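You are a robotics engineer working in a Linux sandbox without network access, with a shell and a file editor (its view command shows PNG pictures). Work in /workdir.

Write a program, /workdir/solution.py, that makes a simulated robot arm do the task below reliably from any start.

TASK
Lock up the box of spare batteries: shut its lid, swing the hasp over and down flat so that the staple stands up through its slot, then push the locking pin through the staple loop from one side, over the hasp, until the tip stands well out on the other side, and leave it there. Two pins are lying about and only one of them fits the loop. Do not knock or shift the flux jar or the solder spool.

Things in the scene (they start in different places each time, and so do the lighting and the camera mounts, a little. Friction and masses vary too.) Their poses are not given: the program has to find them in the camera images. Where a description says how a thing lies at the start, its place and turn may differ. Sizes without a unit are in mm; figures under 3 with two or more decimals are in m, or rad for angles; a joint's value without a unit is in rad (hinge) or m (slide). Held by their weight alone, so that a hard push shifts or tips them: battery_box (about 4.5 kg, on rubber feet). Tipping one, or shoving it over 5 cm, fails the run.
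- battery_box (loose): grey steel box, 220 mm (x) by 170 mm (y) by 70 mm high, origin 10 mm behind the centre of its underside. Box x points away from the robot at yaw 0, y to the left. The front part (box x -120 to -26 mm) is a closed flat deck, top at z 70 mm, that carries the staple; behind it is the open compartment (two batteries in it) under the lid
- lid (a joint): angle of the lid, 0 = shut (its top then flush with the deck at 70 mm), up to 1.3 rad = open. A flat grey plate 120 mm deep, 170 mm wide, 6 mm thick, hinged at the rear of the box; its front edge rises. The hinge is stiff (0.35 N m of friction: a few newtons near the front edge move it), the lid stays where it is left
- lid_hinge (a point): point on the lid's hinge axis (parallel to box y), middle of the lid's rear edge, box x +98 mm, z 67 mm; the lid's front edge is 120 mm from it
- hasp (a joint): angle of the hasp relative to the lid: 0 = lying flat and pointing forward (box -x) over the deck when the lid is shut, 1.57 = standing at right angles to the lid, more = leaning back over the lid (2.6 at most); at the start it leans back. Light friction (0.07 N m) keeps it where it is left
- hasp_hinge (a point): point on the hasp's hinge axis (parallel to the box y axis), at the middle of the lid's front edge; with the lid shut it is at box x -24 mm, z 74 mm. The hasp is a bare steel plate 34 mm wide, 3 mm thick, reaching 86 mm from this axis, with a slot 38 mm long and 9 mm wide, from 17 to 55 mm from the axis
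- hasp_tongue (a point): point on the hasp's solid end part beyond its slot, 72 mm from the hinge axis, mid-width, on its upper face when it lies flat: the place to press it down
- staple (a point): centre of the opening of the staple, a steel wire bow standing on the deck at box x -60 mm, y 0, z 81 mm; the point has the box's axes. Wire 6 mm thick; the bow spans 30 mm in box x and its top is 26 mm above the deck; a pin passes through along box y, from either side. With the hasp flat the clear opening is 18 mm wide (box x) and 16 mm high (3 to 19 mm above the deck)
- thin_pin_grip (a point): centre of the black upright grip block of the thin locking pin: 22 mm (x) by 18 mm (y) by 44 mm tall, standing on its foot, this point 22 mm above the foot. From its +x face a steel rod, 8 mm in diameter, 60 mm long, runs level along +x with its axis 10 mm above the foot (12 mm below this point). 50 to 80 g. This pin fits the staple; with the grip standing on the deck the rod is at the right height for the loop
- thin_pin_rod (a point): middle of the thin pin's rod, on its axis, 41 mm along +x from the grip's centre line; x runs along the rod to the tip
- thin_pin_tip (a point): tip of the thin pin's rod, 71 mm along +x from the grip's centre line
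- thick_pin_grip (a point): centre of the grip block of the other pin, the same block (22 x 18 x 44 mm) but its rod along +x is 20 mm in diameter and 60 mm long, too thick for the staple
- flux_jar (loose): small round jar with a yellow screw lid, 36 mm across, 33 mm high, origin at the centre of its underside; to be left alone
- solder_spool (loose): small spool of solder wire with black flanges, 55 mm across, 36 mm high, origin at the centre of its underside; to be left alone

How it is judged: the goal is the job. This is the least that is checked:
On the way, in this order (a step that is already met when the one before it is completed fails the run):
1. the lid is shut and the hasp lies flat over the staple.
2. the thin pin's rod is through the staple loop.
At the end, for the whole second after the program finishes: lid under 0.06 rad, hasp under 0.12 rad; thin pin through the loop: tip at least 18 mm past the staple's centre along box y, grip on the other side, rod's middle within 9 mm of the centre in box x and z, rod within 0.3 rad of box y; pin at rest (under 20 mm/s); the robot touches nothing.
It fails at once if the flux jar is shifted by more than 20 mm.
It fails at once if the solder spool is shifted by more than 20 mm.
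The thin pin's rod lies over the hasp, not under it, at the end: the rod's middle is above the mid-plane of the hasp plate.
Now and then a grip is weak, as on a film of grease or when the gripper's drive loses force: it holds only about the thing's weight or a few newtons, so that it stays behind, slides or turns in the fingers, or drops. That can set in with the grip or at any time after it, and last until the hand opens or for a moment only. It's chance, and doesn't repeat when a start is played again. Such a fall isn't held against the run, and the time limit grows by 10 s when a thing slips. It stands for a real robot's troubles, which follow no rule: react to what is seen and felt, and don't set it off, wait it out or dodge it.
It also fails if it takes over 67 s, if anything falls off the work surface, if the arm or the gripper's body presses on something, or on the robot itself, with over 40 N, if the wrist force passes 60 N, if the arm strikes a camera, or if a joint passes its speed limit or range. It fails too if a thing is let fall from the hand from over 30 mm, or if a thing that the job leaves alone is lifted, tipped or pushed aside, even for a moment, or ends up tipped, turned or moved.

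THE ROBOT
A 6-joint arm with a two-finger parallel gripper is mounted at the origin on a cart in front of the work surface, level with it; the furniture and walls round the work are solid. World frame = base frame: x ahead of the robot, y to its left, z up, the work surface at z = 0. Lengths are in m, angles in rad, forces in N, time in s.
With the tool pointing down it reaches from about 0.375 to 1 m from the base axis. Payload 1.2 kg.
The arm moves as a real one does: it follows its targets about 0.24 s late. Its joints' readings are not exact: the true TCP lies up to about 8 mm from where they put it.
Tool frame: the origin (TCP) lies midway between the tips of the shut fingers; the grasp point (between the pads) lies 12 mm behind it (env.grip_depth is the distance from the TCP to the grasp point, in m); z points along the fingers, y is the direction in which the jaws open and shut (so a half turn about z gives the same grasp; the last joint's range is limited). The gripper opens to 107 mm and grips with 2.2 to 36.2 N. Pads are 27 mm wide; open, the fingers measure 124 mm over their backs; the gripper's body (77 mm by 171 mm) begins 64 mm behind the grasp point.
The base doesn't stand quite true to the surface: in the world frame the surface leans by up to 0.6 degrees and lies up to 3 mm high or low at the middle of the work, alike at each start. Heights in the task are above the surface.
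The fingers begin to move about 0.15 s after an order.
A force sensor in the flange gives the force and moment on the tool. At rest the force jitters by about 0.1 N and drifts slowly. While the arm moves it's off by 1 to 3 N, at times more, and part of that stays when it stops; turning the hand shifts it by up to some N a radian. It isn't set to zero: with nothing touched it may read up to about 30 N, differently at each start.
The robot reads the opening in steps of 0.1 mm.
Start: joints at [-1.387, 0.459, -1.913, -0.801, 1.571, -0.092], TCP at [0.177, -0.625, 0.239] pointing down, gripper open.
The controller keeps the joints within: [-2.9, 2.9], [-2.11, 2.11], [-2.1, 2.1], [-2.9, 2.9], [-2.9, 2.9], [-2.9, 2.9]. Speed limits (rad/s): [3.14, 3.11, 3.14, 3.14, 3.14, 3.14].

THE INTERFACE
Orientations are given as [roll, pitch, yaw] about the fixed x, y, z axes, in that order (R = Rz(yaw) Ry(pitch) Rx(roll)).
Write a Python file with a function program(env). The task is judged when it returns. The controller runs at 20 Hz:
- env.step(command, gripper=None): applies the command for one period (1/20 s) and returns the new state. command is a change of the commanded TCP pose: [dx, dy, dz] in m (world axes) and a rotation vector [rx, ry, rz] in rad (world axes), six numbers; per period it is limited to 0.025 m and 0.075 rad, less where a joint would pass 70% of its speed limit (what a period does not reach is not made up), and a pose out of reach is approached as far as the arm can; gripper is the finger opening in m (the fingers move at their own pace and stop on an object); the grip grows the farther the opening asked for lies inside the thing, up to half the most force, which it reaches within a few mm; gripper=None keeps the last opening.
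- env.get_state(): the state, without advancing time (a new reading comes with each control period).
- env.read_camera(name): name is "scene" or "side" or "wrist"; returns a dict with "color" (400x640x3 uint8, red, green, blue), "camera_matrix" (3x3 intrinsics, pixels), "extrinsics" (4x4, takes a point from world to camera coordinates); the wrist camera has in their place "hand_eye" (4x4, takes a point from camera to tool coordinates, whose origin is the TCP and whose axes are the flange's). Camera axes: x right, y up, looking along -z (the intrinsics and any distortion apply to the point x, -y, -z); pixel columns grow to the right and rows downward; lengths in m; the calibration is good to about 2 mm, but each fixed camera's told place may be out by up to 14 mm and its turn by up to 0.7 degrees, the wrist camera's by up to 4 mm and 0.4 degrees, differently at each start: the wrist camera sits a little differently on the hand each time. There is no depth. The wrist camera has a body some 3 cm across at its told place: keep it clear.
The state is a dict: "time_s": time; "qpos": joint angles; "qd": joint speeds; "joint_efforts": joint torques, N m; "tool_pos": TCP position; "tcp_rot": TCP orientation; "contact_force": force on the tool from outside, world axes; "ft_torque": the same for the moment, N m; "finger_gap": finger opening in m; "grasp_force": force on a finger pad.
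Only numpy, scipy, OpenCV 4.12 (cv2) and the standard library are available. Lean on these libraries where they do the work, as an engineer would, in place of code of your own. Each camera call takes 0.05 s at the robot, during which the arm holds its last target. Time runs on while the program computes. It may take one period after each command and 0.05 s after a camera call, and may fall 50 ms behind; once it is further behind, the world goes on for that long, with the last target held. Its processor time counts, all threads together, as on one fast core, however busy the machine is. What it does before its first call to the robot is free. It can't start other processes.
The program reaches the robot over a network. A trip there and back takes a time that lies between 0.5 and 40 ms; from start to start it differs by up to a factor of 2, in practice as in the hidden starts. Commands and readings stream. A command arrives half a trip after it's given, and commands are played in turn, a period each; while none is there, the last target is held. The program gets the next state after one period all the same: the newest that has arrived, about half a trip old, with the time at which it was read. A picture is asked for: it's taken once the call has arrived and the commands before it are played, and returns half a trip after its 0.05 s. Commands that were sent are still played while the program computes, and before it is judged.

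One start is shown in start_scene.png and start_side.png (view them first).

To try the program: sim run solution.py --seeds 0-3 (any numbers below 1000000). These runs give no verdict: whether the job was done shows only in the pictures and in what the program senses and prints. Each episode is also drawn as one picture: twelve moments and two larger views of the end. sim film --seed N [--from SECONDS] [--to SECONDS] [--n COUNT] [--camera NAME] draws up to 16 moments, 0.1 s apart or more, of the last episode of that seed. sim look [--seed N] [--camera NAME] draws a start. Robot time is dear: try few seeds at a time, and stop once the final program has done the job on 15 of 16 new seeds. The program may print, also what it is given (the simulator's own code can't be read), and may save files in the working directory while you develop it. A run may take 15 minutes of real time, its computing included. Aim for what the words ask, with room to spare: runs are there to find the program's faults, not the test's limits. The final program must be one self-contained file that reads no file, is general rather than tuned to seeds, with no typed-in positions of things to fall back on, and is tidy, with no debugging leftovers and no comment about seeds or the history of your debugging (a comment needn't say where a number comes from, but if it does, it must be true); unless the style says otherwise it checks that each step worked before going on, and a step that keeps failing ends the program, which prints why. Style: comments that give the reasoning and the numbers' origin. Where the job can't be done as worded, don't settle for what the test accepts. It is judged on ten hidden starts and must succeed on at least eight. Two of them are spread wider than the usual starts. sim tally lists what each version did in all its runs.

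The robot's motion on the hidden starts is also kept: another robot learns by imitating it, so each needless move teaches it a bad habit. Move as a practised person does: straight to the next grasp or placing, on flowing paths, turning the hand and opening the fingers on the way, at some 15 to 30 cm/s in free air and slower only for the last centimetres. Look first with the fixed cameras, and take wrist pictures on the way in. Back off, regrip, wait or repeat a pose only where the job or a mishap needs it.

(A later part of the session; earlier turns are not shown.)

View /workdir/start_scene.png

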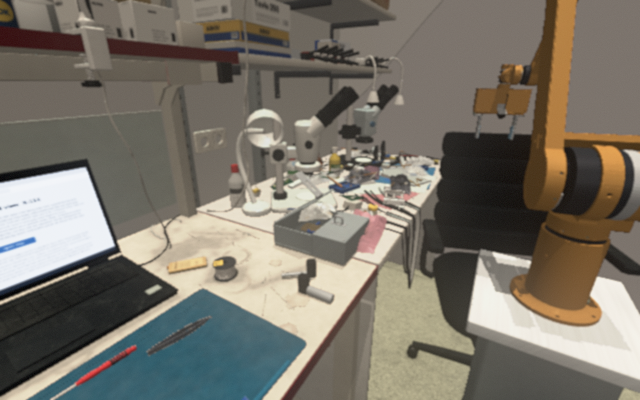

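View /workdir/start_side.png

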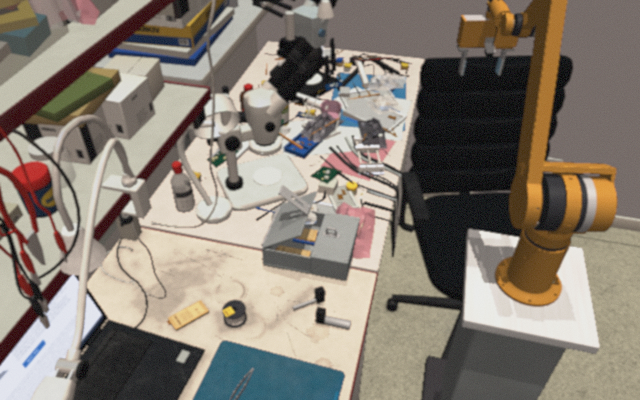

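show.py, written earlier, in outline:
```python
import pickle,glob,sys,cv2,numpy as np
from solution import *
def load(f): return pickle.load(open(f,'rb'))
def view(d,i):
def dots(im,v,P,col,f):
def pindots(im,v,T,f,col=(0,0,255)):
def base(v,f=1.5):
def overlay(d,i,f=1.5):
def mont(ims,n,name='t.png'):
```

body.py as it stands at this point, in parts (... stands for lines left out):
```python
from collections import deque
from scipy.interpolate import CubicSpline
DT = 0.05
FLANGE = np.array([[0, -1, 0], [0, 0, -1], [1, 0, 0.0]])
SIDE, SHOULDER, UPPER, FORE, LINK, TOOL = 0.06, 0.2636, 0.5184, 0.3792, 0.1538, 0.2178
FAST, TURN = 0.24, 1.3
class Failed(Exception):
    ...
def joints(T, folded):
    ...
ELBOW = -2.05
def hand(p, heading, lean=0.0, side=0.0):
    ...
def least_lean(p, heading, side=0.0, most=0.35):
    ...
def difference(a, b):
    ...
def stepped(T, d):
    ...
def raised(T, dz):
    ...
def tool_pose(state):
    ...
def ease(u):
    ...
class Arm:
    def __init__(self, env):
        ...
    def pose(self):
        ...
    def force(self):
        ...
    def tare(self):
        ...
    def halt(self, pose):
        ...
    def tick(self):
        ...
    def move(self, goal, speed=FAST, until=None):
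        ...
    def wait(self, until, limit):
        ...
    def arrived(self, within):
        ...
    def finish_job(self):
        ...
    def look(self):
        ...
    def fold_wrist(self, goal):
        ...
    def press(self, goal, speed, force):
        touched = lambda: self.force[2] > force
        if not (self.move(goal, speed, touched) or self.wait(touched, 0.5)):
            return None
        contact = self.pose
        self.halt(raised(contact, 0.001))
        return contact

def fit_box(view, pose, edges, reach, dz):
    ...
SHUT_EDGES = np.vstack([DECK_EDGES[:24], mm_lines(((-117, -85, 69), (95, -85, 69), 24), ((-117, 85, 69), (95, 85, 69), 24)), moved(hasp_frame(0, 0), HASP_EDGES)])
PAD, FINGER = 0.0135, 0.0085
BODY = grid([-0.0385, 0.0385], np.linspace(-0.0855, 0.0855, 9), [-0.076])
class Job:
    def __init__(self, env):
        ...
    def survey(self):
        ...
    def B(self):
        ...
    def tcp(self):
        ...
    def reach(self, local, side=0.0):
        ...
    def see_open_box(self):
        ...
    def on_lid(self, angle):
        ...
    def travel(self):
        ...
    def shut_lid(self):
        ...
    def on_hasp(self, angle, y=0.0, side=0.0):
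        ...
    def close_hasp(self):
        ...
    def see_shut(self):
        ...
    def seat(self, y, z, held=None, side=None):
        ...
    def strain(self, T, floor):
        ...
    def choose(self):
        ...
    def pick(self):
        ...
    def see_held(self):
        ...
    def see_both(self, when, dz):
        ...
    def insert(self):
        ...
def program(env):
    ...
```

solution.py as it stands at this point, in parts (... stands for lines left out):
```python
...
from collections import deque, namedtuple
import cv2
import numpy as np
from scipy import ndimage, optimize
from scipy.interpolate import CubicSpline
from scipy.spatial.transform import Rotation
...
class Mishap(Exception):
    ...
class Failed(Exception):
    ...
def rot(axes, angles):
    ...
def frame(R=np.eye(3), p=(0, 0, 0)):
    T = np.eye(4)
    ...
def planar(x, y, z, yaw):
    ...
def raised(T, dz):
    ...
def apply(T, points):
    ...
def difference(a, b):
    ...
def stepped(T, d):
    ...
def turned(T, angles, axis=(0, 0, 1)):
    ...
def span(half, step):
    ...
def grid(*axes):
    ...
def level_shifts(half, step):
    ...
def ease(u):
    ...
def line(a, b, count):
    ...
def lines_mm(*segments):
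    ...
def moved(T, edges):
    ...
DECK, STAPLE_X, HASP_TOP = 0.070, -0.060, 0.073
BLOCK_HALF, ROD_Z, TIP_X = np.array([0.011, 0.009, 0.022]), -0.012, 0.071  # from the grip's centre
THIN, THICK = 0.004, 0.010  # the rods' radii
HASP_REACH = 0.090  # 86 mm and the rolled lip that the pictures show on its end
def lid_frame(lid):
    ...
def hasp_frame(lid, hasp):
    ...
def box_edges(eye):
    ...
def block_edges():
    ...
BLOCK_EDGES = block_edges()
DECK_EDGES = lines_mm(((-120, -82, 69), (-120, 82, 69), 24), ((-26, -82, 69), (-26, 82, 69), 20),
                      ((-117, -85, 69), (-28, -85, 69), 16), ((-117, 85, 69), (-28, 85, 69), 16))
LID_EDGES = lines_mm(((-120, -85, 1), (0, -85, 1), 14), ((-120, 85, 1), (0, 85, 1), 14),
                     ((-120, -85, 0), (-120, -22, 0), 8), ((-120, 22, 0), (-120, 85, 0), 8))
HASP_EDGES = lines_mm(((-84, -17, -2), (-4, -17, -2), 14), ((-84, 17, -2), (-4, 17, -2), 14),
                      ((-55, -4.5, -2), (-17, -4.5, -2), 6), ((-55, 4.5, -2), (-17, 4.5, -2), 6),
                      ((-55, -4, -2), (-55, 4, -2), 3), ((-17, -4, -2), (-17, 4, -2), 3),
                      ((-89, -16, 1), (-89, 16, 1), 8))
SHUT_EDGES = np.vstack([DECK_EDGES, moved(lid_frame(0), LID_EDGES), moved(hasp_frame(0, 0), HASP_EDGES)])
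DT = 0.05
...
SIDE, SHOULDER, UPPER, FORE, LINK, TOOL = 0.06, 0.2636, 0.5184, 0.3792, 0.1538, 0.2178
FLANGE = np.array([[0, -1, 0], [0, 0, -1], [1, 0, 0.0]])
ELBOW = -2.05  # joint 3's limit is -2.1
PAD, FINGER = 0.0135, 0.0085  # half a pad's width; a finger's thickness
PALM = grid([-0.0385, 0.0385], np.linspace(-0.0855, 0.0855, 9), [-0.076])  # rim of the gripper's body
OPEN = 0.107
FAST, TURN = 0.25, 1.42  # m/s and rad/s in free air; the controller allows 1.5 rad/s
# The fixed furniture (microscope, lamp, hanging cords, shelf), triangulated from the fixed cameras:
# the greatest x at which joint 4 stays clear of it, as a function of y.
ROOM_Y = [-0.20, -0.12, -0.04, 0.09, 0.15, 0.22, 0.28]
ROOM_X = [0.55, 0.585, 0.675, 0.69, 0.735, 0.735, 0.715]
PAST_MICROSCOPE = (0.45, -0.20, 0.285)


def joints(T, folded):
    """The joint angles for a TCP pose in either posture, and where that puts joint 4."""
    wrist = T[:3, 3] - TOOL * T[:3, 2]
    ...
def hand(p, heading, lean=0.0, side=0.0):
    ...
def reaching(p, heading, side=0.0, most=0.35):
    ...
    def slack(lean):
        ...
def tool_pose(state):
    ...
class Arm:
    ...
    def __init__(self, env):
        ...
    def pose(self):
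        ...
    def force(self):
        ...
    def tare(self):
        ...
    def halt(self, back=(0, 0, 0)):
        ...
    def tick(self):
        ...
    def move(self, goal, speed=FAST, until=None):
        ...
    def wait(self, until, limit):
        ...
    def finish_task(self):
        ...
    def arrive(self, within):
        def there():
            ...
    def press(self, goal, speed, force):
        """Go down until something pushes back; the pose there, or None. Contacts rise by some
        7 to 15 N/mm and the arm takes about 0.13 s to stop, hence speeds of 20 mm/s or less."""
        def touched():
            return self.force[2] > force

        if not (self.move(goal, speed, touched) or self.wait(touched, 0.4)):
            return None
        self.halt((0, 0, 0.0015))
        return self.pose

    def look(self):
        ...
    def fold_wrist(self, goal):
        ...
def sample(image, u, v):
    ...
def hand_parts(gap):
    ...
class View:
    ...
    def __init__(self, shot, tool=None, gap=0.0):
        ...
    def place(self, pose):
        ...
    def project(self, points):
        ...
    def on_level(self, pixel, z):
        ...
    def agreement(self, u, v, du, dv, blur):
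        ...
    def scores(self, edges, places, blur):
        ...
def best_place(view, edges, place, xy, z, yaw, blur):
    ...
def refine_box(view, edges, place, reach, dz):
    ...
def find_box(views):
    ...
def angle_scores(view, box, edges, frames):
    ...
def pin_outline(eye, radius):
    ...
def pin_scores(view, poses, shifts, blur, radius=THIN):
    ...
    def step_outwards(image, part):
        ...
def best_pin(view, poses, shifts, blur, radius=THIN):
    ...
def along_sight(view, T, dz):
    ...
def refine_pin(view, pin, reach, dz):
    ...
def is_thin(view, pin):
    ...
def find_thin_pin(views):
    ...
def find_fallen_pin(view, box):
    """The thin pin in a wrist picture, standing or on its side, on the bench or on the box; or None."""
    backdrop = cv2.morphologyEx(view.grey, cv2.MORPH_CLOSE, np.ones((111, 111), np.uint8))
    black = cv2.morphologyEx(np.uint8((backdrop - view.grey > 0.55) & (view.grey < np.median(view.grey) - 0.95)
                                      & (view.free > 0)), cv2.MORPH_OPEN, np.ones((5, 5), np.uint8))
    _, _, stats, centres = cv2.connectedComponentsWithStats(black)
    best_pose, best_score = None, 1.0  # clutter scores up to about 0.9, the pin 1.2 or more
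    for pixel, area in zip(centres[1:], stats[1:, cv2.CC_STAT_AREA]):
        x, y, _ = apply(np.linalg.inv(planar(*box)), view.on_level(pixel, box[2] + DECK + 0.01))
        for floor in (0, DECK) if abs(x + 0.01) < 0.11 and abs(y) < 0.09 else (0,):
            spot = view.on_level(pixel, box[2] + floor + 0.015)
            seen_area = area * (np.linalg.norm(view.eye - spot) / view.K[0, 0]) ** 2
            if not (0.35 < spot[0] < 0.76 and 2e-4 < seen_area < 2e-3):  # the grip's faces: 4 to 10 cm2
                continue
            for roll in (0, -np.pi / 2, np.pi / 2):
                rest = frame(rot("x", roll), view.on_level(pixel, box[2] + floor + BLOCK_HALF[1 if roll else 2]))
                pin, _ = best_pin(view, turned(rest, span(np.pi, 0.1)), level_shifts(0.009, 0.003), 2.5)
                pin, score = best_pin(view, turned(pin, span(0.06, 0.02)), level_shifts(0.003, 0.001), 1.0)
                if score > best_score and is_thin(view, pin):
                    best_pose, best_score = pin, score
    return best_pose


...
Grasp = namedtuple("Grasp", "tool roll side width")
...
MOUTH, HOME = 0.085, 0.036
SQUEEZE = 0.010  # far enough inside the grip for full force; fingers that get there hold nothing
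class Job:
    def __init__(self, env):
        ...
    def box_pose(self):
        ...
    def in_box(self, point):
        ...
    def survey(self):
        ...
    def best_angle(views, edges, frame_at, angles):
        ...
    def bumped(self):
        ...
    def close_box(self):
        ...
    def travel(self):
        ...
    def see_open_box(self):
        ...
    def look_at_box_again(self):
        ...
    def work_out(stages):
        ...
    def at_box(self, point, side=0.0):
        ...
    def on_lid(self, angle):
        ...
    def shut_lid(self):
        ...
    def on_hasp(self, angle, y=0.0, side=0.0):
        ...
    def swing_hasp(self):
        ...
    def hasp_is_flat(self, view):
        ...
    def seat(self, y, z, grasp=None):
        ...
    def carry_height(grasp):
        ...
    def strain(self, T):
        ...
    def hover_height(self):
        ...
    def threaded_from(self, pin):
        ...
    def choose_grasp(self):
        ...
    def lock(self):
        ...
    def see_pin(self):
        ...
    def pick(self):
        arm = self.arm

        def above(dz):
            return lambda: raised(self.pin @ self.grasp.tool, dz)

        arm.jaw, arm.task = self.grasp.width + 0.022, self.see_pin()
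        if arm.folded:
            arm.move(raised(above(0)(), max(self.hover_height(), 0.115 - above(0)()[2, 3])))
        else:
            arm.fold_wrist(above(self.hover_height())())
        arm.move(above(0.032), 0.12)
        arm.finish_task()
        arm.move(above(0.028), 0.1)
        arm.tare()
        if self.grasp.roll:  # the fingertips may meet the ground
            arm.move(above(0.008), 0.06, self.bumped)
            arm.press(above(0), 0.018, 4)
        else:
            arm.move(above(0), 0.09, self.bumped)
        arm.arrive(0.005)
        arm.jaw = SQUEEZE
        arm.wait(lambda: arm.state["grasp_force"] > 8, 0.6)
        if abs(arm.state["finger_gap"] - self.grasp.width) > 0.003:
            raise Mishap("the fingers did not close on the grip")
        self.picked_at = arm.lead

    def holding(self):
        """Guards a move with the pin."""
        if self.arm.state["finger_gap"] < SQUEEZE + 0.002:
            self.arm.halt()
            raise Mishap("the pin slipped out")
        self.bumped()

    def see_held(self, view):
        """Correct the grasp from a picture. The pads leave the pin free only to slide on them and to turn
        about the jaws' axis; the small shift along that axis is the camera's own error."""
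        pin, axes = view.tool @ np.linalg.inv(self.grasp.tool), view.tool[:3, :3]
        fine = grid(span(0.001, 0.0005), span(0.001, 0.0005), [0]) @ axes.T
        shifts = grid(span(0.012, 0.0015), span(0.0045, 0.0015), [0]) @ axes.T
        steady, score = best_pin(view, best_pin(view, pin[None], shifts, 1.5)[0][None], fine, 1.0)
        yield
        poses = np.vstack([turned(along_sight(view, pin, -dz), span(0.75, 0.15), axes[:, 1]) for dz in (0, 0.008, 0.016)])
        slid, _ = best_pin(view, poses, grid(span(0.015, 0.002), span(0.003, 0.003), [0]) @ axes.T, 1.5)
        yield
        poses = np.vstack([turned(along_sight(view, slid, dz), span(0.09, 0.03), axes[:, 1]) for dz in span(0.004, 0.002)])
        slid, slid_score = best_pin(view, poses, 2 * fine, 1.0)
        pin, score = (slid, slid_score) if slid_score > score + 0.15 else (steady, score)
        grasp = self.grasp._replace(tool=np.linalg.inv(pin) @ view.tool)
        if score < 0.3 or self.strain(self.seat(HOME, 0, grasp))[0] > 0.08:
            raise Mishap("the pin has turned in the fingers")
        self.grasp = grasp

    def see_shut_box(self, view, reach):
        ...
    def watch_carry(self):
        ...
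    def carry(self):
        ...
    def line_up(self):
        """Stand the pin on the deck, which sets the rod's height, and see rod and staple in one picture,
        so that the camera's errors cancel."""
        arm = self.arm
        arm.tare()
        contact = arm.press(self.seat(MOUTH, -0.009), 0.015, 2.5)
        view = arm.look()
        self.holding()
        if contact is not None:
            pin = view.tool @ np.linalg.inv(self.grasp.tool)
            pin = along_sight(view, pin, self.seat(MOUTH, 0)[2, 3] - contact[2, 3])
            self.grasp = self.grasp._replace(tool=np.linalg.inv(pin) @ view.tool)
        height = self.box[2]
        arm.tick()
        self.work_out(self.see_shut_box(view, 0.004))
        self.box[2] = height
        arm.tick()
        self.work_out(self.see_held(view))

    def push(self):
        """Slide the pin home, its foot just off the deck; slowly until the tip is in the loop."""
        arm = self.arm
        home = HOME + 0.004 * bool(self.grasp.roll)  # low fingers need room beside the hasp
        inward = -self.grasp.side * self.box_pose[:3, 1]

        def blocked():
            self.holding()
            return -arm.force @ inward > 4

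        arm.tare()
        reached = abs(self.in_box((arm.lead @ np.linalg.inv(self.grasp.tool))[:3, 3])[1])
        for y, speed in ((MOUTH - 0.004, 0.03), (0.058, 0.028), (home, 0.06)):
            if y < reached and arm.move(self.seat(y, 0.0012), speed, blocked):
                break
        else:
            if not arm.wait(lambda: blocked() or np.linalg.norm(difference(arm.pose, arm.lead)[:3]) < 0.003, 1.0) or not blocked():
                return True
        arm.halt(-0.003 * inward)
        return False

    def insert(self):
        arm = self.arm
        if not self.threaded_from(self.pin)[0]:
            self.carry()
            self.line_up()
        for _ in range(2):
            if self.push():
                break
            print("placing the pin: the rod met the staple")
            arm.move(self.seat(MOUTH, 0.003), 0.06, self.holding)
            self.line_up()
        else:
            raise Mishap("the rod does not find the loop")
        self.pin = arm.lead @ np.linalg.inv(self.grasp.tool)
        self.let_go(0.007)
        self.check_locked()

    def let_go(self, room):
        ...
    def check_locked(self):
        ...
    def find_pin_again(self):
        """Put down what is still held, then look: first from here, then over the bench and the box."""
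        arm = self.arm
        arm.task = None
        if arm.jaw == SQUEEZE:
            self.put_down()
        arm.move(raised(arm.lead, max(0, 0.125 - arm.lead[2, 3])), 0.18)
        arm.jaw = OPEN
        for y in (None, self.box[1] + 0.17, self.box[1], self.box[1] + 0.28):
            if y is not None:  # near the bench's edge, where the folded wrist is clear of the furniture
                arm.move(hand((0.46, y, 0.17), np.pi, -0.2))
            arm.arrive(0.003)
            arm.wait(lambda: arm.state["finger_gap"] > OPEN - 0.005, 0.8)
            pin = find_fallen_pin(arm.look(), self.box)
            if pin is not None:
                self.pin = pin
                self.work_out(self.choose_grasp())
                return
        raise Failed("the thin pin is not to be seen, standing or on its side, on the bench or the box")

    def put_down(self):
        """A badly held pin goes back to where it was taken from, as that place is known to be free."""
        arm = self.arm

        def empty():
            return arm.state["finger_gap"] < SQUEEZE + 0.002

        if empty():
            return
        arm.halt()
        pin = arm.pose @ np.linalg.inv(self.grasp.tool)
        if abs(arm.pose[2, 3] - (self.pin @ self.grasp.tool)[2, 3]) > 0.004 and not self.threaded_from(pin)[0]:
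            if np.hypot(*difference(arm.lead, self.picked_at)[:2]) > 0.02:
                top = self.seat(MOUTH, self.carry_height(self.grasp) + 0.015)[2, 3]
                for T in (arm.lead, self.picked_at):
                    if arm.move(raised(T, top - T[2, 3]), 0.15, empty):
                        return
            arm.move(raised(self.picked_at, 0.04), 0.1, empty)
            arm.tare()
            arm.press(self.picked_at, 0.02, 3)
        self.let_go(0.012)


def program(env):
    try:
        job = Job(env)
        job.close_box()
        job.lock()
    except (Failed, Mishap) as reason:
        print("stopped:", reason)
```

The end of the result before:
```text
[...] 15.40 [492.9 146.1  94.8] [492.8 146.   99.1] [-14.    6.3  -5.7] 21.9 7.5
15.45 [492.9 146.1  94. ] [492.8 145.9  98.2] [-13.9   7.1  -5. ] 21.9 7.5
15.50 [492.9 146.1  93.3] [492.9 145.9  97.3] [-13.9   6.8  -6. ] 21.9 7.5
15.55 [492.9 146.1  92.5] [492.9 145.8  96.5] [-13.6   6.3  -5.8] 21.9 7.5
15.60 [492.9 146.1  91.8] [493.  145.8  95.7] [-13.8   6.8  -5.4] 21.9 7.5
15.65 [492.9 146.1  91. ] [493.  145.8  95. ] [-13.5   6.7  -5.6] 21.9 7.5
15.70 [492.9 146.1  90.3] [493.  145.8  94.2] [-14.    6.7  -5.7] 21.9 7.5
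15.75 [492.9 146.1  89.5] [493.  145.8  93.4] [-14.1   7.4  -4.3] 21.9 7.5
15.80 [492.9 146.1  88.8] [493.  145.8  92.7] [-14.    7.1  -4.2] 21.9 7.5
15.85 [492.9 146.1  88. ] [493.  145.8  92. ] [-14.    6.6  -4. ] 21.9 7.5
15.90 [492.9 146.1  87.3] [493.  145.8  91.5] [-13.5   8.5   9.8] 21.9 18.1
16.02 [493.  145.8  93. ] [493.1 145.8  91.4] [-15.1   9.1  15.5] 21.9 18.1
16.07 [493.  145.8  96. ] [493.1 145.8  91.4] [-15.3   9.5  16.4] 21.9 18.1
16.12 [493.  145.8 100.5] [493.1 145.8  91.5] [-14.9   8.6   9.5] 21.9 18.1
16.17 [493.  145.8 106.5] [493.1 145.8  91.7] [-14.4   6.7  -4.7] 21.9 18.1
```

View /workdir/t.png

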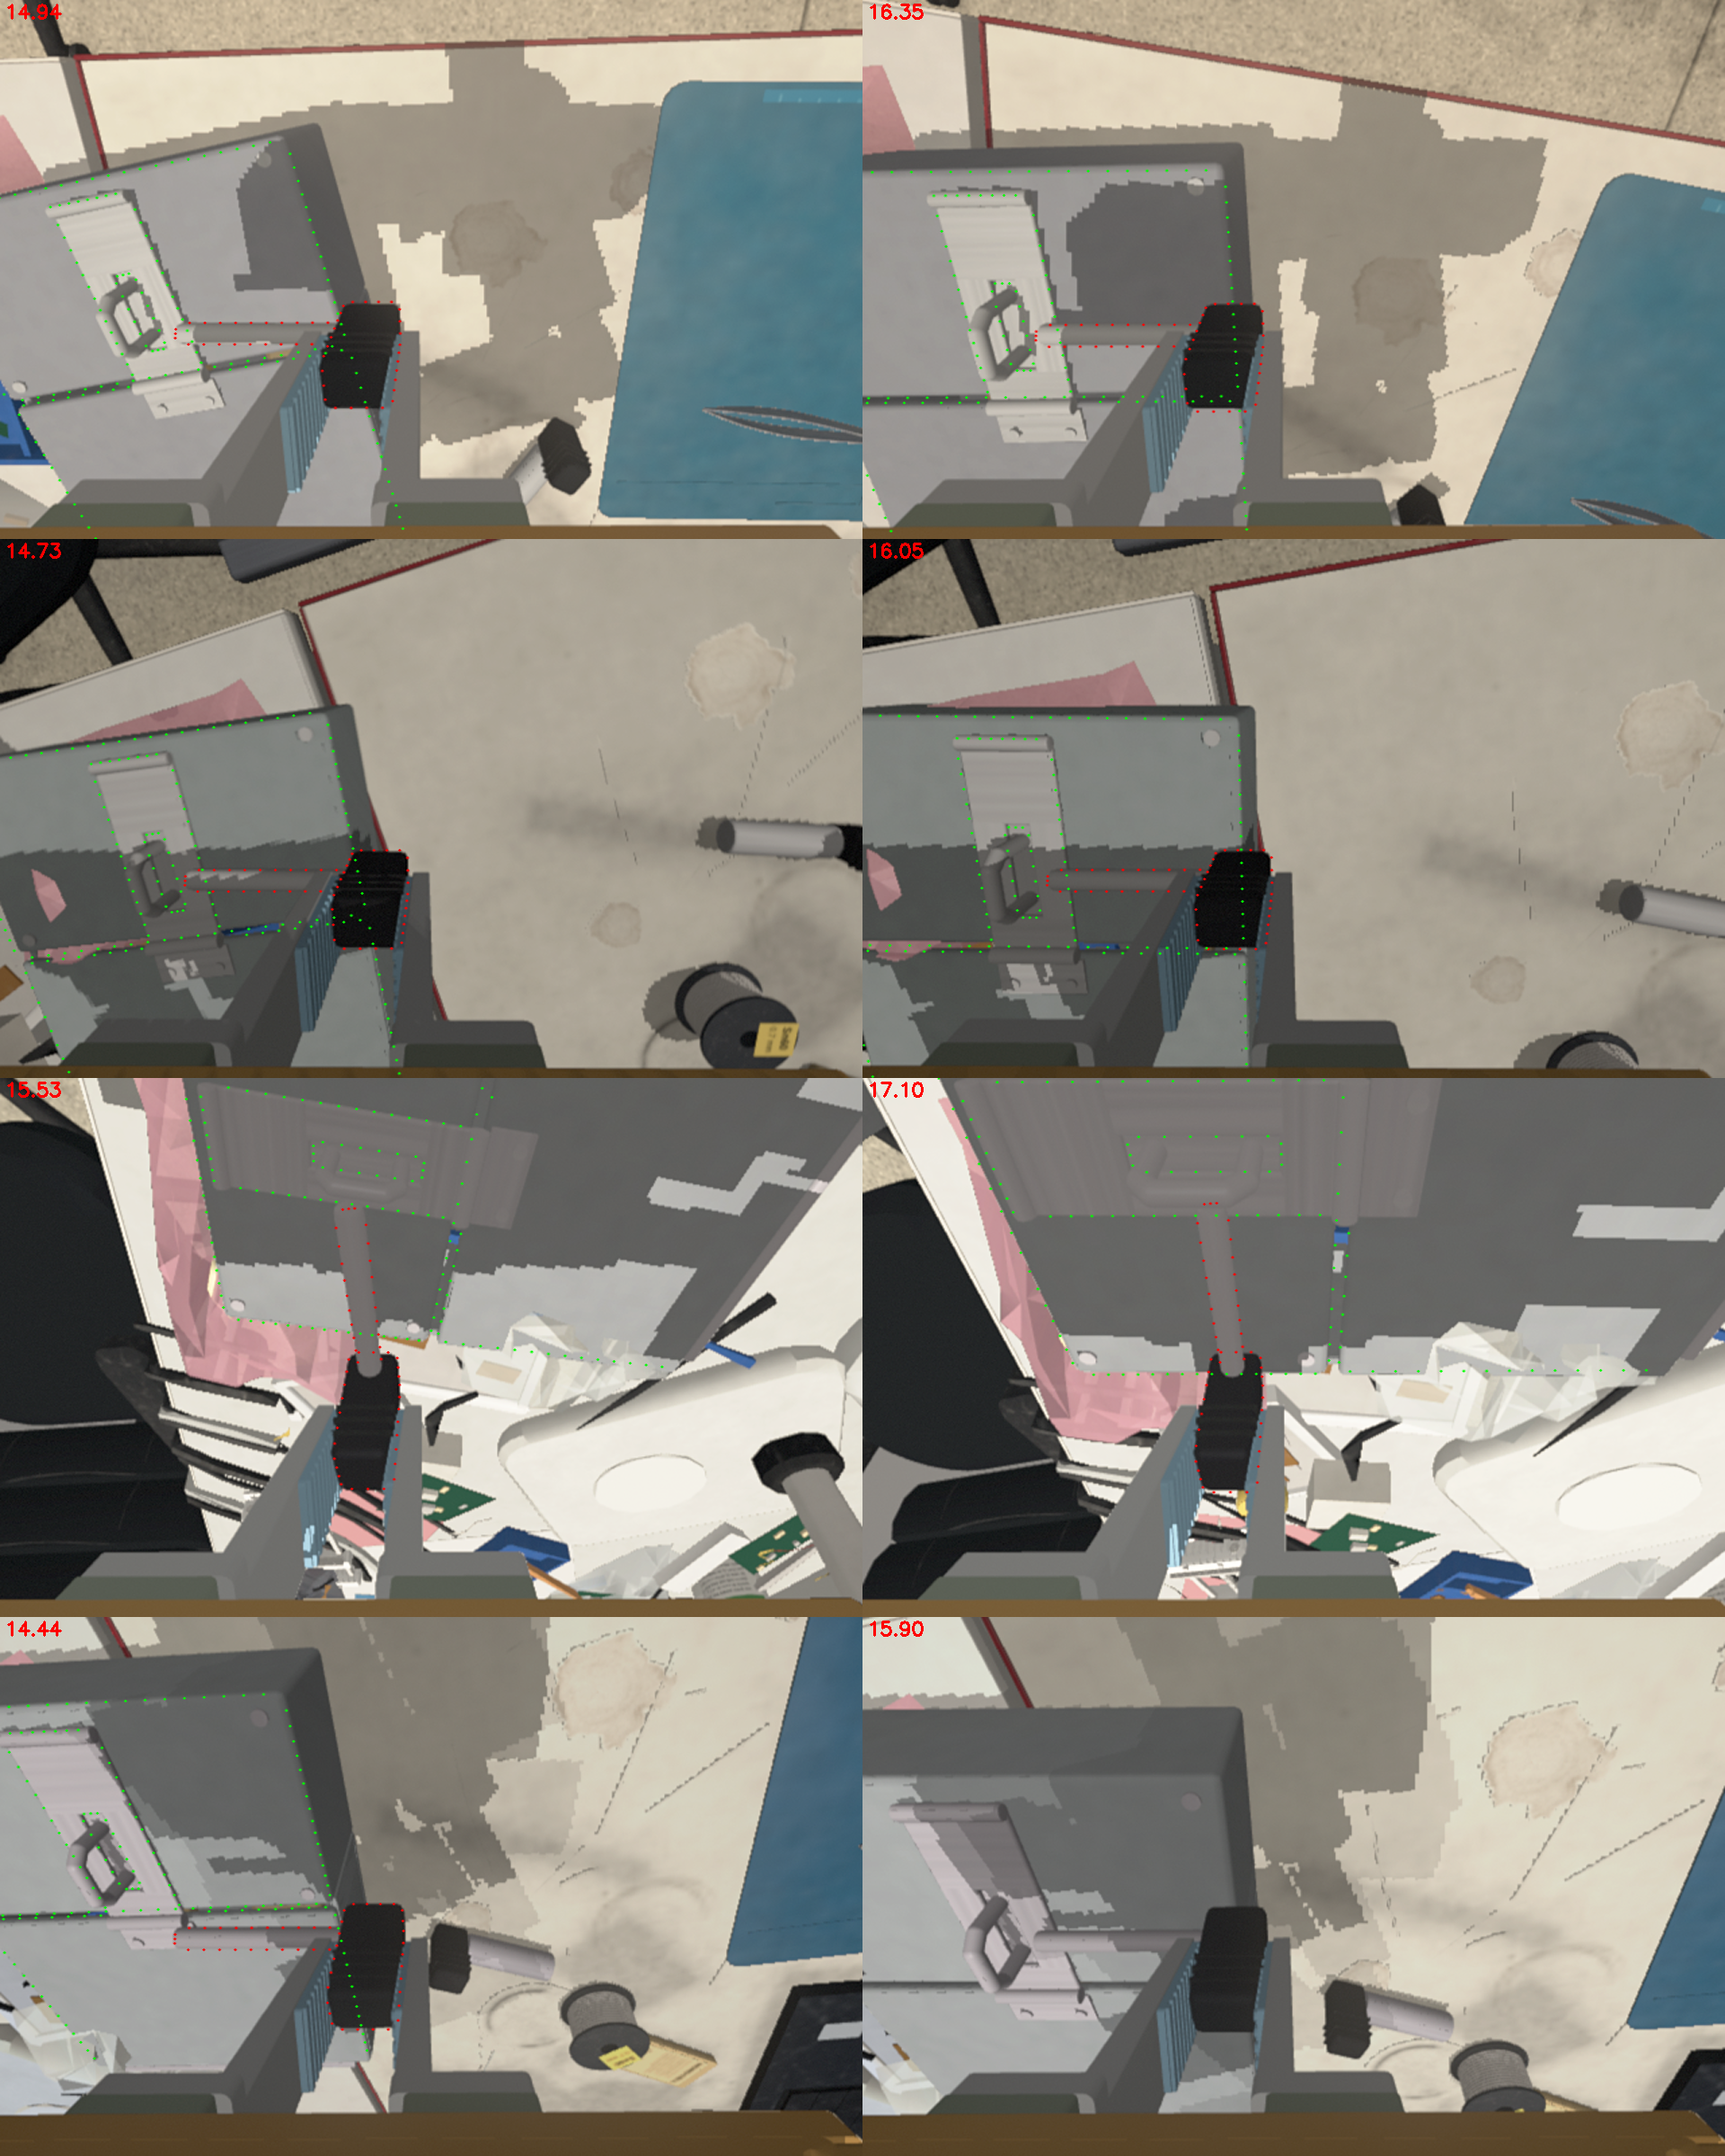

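```bash
cd /workdir; cat > mc.py <<'E'
from solution import *
import sys
from multiprocessing import Pool
def one(seed):
    rg=np.random.default_rng(seed);j=Job.__new__(Job);j.arm=type('A',(),dict(folded=False))()
    j.box=np.array([rg.uniform(.515,.63),rg.uniform(-.03,.135),0,rg.uniform(-.25,.25)])
    sp=np.array([rg.uniform(.67,.73),rg.uniform(.17,.3)])
    while 1:
        p=planar(rg.uniform(.40,.70),rg.uniform(.13,.35),.022,rg.uniform(-np.pi,np.pi));pts=apply(p,[[0,0,0],[.035,0,0],[.071,0,0]]);b=j.in_box(pts)
        if b[:,1].min()>.12 and np.linalg.norm(pts[:,:2]-sp,axis=1).min()>.06 and np.hypot(*p[:2,3])<.73:break
    j.pin=p
    try: j.work_out(j.choose_grasp());ok=1
    except Failed: ok=0
    g=j.grasp;E=Rotation.from_matrix(g.tool[:3,:3]).as_euler('xyz')
    s=[j.strain(T)[0] for T in(p@g.tool,raised(p@g.tool,.09),j.seat(MOUTH,.03),j.seat(HOME,0))]
    return ok,round(E[2]/1.57),round(E[1],1),g.side,*p[:2,3],np.arctan2(p[1,0],p[0,0]),b[0,1],*s
if __name__=='__main__':
    R=np.array(Pool(4).map(one,range(500)));np.set_printoptions(suppress=True,precision=3,linewidth=150)
    print('ok',R[:,0].mean(),'k',np.unique(R[:,1],return_counts=True),'lean',np.unique(abs(R[:,2]),return_counts=True),'far side',(R[:,3]<0).mean())
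    print(R[R[:,8:].max(1)>.03])
E
OMP_NUM_THREADS=1 python3 mc.py
python3 - <<'E'
from show import *
D=[load('data/run_%s.pkl'%n) for n in('1799219598507','1799219667591')]
ims=[]
for d in D:
  for m in [m for m in d['marks'] if m[0]=='find_fallen_pin'][:3]:
    v=view(d,m[2]-1);im=base(v,1)
    backdrop = cv2.morphologyEx(v.grey, cv2.MORPH_CLOSE, np.ones((111, 111), np.uint8))
    b=(backdrop - v.grey > 0.55) & (v.grey < np.median(v.grey) - 0.95)& (v.free > 0);im[b]=(0,0,255);ims.append(im)
mont(ims,3)
E
```

View /workdir/t.png

```text
ok 0.976 k (array([-1.,  0.,  1.,  2.]), array([274,  33, 186,   7])) lean (array([0. , 0.1, 0.2, 0.3, 0.4, 0.5, 0.6]), array([150,  78,  71,  46,  49,  51,  55])) far side 0.408
[[ 1.     0.     0.6   -1.     0.619  0.171 -2.795  0.139  0.05   0.     0.     0.   ]
 [ 1.     1.     0.6   -1.     0.441  0.282  2.147  0.304  0.     0.     0.065  0.   ]
 [ 0.    -1.     0.6    1.     0.66   0.202 -2.453  0.182  0.129  0.129  0.     0.   ]
 [ 0.    -1.     0.     1.     0.604  0.234 -2.948  0.205  0.134  0.134  0.096  0.133]
 [ 0.     0.     0.6   -1.     0.635  0.263  3.021  0.161  0.05   0.     0.114  0.028]
 [ 0.     1.     0.6   -1.     0.637  0.317  2.801  0.234  0.067  0.067  0.     0.   ]
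 [ 0.     1.     0.6   -1.     0.672  0.278  1.356  0.181  0.     0.04   0.     0.   ]
 [ 1.     1.     0.6   -1.     0.619  0.223  2.112  0.154  0.05   0.     0.     0.   ]
 [ 0.     0.     0.6   -1.     0.628  0.259  2.994  0.252  0.     0.     0.142  0.061]
 [ 1.     1.     0.6   -1.     0.579  0.154  0.546  0.136  0.     0.     0.035  0.   ]
 [ 1.     1.     0.6   -1.     0.595  0.141  1.342  0.132  0.05   0.     0.     0.   ]
 [ 0.     1.     0.6   -1.     0.637  0.159  1.986  0.153  0.05   0.027  0.     0.   ]
 [ 1.     0.     0.6   -1.     0.62   0.152 -2.882  0.153  0.05   0.     0.     0.   ]
 [ 0.    -1.    -0.6   -1.     0.64   0.215  2.435  0.227  0.072  0.133  0.101  0.079]
 [ 1.     1.     0.6   -1.     0.593  0.231  2.559  0.2    0.05   0.     0.005  0.   ]
 [ 0.     0.     0.1    1.     0.616  0.218 -3.109  0.175  0.096  0.096  0.115  0.129]
 [ 0.    -1.     0.1    1.     0.594  0.176 -3.064  0.194  0.085  0.085  0.     0.06 ]
 [ 1.     2.     0.6    1.     0.667  0.291  0.702  0.261  0.     0.044  0.007  0.   ]
 [ 0.     2.     0.6    1.     0.696  0.205  0.197  0.19   0.05   0.062  0.     0.   ]
 [ 1.     1.     0.6   -1.     0.66   0.229  1.915  0.172  0.05   0.     0.     0.   ]
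 [ 1.     0.     0.1    1.     0.589  0.316 -2.978  0.275  0.07   0.07   0.078  0.076]
 [ 0.     0.     0.6   -1.     0.613  0.219  2.551  0.124  0.     0.     0.09   0.   ]]
```

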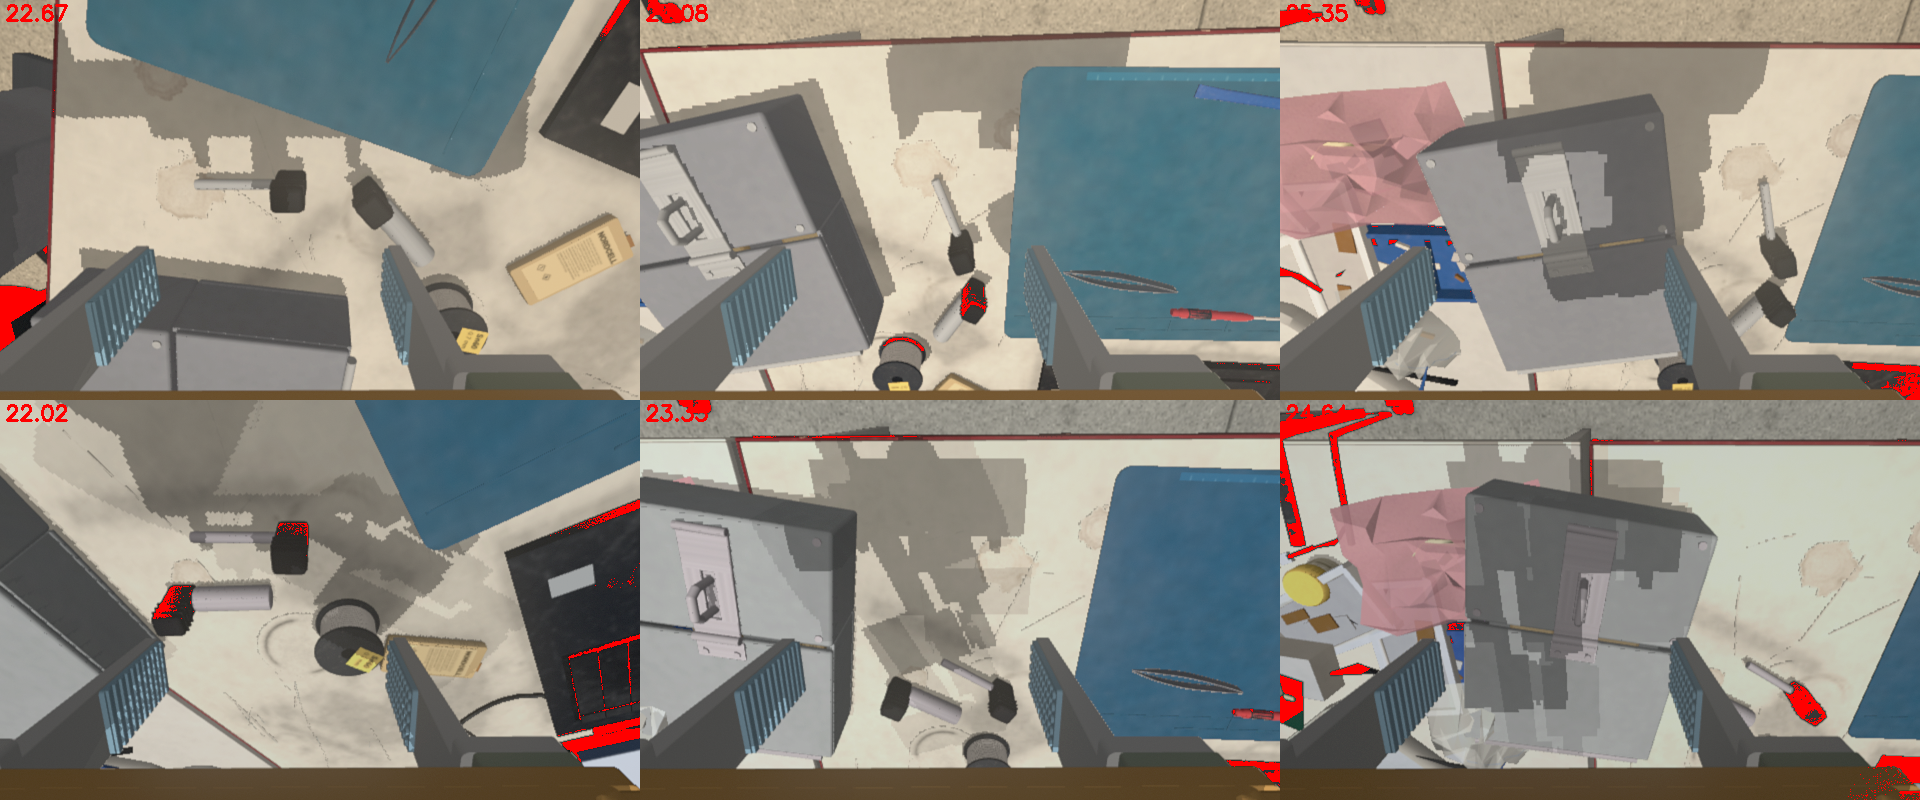

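```bash
cd /workdir; python3 - <<'E'
s=open('solution.py').read()
def rep(a,b):
    global s
    assert s.count(a)==1,a
    s=s.replace(a,b)
def between(a,b,new):
    global s
    i=s.index(a);j=s.index(b,i);s=s[:i]+new+s[j:]
between("    backdrop = cv2.morph","            for roll in (0, -np","""    # How much darker than its surroundings each patch of about a grip's size is, thin lines removed.
    grey = np.where(view.free > 0, view.grey, np.median(view.grey))
    grey = cv2.GaussianBlur(cv2.dilate(grey, np.ones((9, 9), np.uint8)), (0, 0), 5)
    darkness = cv2.GaussianBlur(cv2.morphologyEx(grey, cv2.MORPH_BLACKHAT, np.ones((71, 71), np.uint8)), (0, 0), 6)
    peaks = np.argwhere((darkness == cv2.dilate(darkness, np.ones((31, 31), np.uint8))) & (darkness > 0.15))
    best_pose, best_score = None, 1.0  # clutter scores up to about 0.9, the pin 1.2 or more
    for pixel in peaks[np.argsort(-darkness[tuple(peaks.T)])][:8, ::-1]:
        x, y, _ = apply(np.linalg.inv(planar(*box)), view.on_level(pixel, box[2] + DECK + 0.01))
        for floor in (0, DECK) if abs(x + 0.01) < 0.11 and abs(y) < 0.09 else (0,):
            if not 0.35 < view.on_level(pixel, box[2] + floor + 0.015)[0] < 0.76:  # off the bench or too far
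                continue
""")
rep("level_shifts(0.009, 0.003), 2.5)\n                pin, score","level_shifts(0.012, 0.003), 2.5)\n                pin, score")
rep("ROOM_Y = [-0.20, -0.12, -0.04, 0.09, 0.15, 0.22, 0.28]\nROOM_X = [0.55, 0.585, 0.675,","ROOM_Y = [-0.20, -0.13, -0.07, 0.09, 0.15, 0.22, 0.28]\nROOM_X = [0.55, 0.60, 0.67,")
rep("""        self.halt((0, 0, 0.0015))
        return self.pose
""","""        contact = self.pose
        self.halt((0, 0, 0.0015))
        self.tick()
        return contact
""")
between("        contact = arm.press(self.seat(MOUTH, -0.009)","        height = self.box[2]","""        # If nothing is felt, a weak grip has let the deck push the pin up: it stands there all the same.
        arm.press(self.seat(MOUTH, -0.008), 0.014, 2)
        view = arm.look()
        self.empty_check()
        pin = view.tool @ np.linalg.inv(self.grasp.tool)
        pin = along_sight(view, pin, self.seat(MOUTH, 0)[2, 3] - view.tool[2, 3])
        self.grasp = self.grasp._replace(tool=np.linalg.inv(pin) @ view.tool)
""")
between("    def holding(self)","    def see_held","""    def empty(self):
        return self.arm.state["finger_gap"] < SQUEEZE + 0.002

    def check_held(self):
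        if self.empty():
            self.arm.halt()
            raise Mishap("the pin slipped out")

    def holding(self):
        \"\"\"Guards a move with the pin.\"\"\"
        self.check_held()
        self.bumped()

""")
rep("self.empty_check()","self.check_held()")
between("        def blocked():","    def insert","""        def blocked():
            self.check_held()
            return -arm.force @ inward > 4

        def stopped():
            return blocked() or np.linalg.norm(difference(arm.pose, arm.lead)[:3]) < 0.003

        reached = abs(self.in_box((arm.lead @ np.linalg.inv(self.grasp.tool))[:3, 3])[1])
        legs = [leg for leg in ((MOUTH - 0.004, 0.03), (0.06, 0.028), (home, 0.06)) if leg[0] < reached]
        if not any(arm.move(self.seat(y, 0.0015), speed, blocked) for y, speed in legs):
            arm.wait(stopped, 1.0)
        if blocked():
            arm.halt(-0.003 * inward)
            return False
        return True

""")
rep("""        if arm.jaw == SQUEEZE:
            self.put_down()
""","""        if arm.jaw == SQUEEZE and not self.empty() and self.put_down():
            return
""")
between("    def put_down","\n\ndef program","""    def put_down(self):
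        \"\"\"Take a badly held pin back to where it came from, a place known to be free. True if it got there.\"\"\"
        arm = self.arm
        arm.halt()
        pin = arm.pose @ np.linalg.inv(self.grasp.tool)
        if np.linalg.norm(difference(arm.pose, self.picked_at)[:3]) < 0.005 or self.threaded_from(pin)[0]:
            self.let_go(0.007)
            return False
        way = [raised(self.picked_at, 0.03)]
        if np.hypot(*difference(arm.lead, self.picked_at)[:2]) > 0.02:
            top = self.seat(MOUTH, self.carry_height(self.grasp) + 0.012)[2, 3]
            way = [raised(T, top - T[2, 3]) for T in (arm.lead, self.picked_at)] + way
        if any(arm.move(T, 0.18, self.empty) for T in way):
            return False
        arm.wait(lambda: arm.pose[2, 3] < arm.lead[2, 3] + 0.01, 1.0)
        arm.tare()
        arm.press(self.picked_at, 0.02, 2)
        self.let_go(0.02)
        self.work_out(self.choose_grasp())
        return True
""")
rep("""        self.picked_at = arm.lead
""","")
rep("""        arm.jaw = SQUEEZE
""","""        arm.jaw, self.picked_at = SQUEEZE, arm.lead
""")
open('solution.py','w').write(s)
E
OMP_NUM_THREADS=1 python3 mc.py | head -1
OMP_NUM_THREADS=1 python3 - <<'E'
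from show import *
import time,solution
D=[load('data/run_%s.pkl'%n) for n in('1799219598507','1799219667591','1799219595759')]
for d in D:
  for m in [m for m in d['marks'] if m[0]=='find_fallen_pin']:
    v=view(d,m[2]-1);t=time.process_time();p=find_fallen_pin(v,m[3]['box']);t=time.process_time()-t
    print(None if p is None else (p[:3,3],Rotation.from_matrix(p[:3,:3]).as_euler('xyz'),best_pin(v,p[None],np.zeros((1,3)),1.)[1]),round(t,2))
E
cat solution.py wrap.py > dev.py; sim run dev.py --seeds 1-4 | grep -v "^ *File\|^ *~"
```

```text
ok 0.976 k (array([-1.,  0.,  1.,  2.]), array([268,  35, 190,   7])) lean (array([0. , 0.1, 0.2, 0.3, 0.4, 0.5, 0.6]), array([158,  82,  78,  38,  49,  47,  48])) far side 0.412
(array([0.5509, 0.3112, 0.0258]), array([ 0.  ,  0.  , -2.84]), np.float32(1.5956563)) 0.72
(array([0.5568, 0.3113, 0.0258]), array([ 0.  ,  0.  , -2.84]), np.float32(1.5647047)) 0.46
(array([0.5595, 0.3124, 0.0258]), array([ 0.  ,  0.  , -2.82]), np.float32(1.5699975)) 0.66
(array([0.5548, 0.3111, 0.0258]), array([ 0.  ,  0.  , -2.86]), np.float32(1.6600696)) 0.71
(array([0.6172, 0.2812, 0.0201]), array([ 0.  ,  0.  , -2.14]), np.float32(1.6816814)) 0.46
(array([0.6223, 0.2829, 0.0201]), array([ 0.  ,  0.  , -2.16]), np.float32(1.6662707)) 0.64
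(array([0.6233, 0.2841, 0.0201]), array([ 0.  ,  0.  , -2.14]), np.float32(1.5859408)) 0.88
(array([0.6166, 0.2835, 0.0241]), array([ 0.  ,  0.  , -2.16]), np.float32(1.6911991)) 0.85
(array([0.6185, 0.2832, 0.0241]), array([ 0.  ,  0.  , -2.16]), np.float32(1.6540892)) 0.69
(array([0.6199, 0.2825, 0.0241]), array([ 0.  ,  0.  , -2.16]), np.float32(1.5655038)) 0.76
(array([0.6166, 0.2844, 0.0241]), array([ 0.  ,  0.  , -2.16]), np.float32(1.6960701)) 0.74
(array([0.6185, 0.2838, 0.0241]), array([ 0.  ,  0.  , -2.16]), np.float32(1.6602453)) 0.66
(array([0.6209, 0.2832, 0.0241]), array([ 0.  ,  0.  , -2.16]), np.float32(1.5838151)) 0.77
(array([0.5426, 0.2033, 0.0232]), array([ 0.  ,  0.  , -2.88]), np.float32(1.6533775)) 0.62
seed 1: ran (19.68 s, 0.42 s of it while the program computed)
  peaks (forces smoothed over 0.04 s; joint_speed as a share of its limit): {'wrist_N': 21.84, 'joint_speed': 0.18}
  printed:
     0.00 survey  (array([0.5333, 0.1285, 0.    , 0.17  ]), np.float64(0.58), '[ 0.546  0.313  0.022  0.     0.    -2.88 ]')
     3.85 refine_box [0.5418 0.129  0.004  0.177 ] 0.7642 
     3.90 see_open_box  lid 0.58 hasp 1.95
     6.05 shut_lid  0.0039
    closing the box: the hand ran into something
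     8.35 refine_box [0.5398 0.128  0.0019 0.177 ] 0.8066 
    10.81 shut_lid  0.0034
    closing the box: the hand ran into something
    13.06 refine_box [0.5408 0.1275 0.0024 0.171 ] 0.8015 
    15.52 shut_lid  0.0038
    closing the box: the hand ran into something
    17.77 refine_box [0.5408 0.128  0.0028 0.177 ] 0.8114 
    stopped: the lid and hasp would not shut
    data/run_1799219917964.pkl
seed 2: ran (19.32 s, 0.57 s of it while the program computed)
  peaks (forces smoothed over 0.04 s; joint_speed as a share of its limit): {'wrist_N': 23.49, 'joint_speed': 0.18}
  printed:
     0.00 survey  (array([ 0.5272,  0.0033,  0.    , -0.175 ]), np.float64(0.64), '[ 0.532  0.226  0.022  0.     0.    -2.88 ]')
     3.50 refine_box [ 0.5337 -0.0292  0.004  -0.172 ] 0.8104 
     3.55 see_open_box  lid 0.66 hasp 2.10
     5.75 shut_lid  0.0022
    closing the box: the hand ran into something
     8.05 refine_box [ 0.5297 -0.0272 -0.0028 -0.176 ] 0.8733 
    10.52 shut_lid  0.0019
    closing the box: the hand ran into something
    12.77 refine_box [ 0.5302 -0.0272 -0.0021 -0.172 ] 0.8877 
    15.13 shut_lid  0.0022
    closing the box: the hand ran into something
    17.38 refine_box [ 0.5302 -0.0267 -0.0028 -0.168 ] 0.8591 
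    stopped: the lid and hasp would not shut
    data/run_1799219925619.pkl
seed 3: ran (19.76 s, 0.48 s of it while the program computed)
  peaks (forces smoothed over 0.04 s; joint_speed as a share of its limit): {'wrist_N': 21.21, 'joint_speed': 0.18}
  printed:
     0.00 survey  (array([0.5655, 0.04  , 0.    , 0.04  ]), np.float64(0.49), '[ 0.598  0.298  0.022  0.     0.    -2.793]')
     3.55 refine_box [0.57   0.0395 0.005  0.033 ] 0.7554 
     3.60 see_open_box  lid 0.49 hasp 1.95
     5.80 shut_lid  0.0035
     6.10 choose_grasp  ('[-0.004 -0.     0.004  3.142  0.5    0.   ]', -1)
    closing the box: the hand ran into something
     8.15 refine_box [0.5675 0.0395 0.0025 0.03  ] 0.8229 
    10.67 shut_lid  0.0032
    closing the box: the hand ran into something
    12.92 refine_box [0.569  0.0395 0.0042 0.036 ] 0.8359 
    15.47 shut_lid  0.0036
    closing the box: the hand ran into something
    17.77 refine_box [0.569  0.04   0.0036 0.039 ] 0.8232 
    stopped: the lid and hasp would not shut
    data/run_1799219916139.pkl
seed 4: ran (19.16 s, 0.42 s of it while the program computed)
  peaks (forces smoothed over 0.04 s; joint_speed as a share of its limit): {'wrist_N': 20.65, 'joint_speed': 0.18}
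  printed:
     0.00 survey  (array([ 0.525 ,  0.0543,  0.    , -0.165 ]), np.float64(0.7), '[ 0.607  0.282  0.022  0.     0.    -2.094]')
     3.61 refine_box [ 0.533   0.0503  0.     -0.159 ] 0.6724 
     3.66 see_open_box  lid 0.70 hasp 1.95
     5.71 shut_lid  0.0031
    closing the box: the hand ran into something
     7.96 refine_box [ 0.5335  0.0503 -0.0009 -0.172 ] 0.829 
    10.32 shut_lid  0.0032
    closing the box: the hand ran into something
    12.57 refine_box [ 0.534   0.0503  0.0002 -0.165 ] 0.8466 
    14.98 shut_lid  0.0031
    closing the box: the hand ran into something
    17.23 refine_box [ 0.534   0.0503 -0.0009 -0.168 ] 0.8456 
    stopped: the lid and hasp would not shut
    data/run_1799219917487.pkl
seed 1 drawn, picture: /workdir/pics/film_27_1.png
seed 2 drawn, picture: /workdir/pics/film_27_2.png
seed 3 drawn, picture: /workdir/pics/film_27_3.png
seed 4 drawn, picture: /workdir/pics/film_27_4.png
4 run
```

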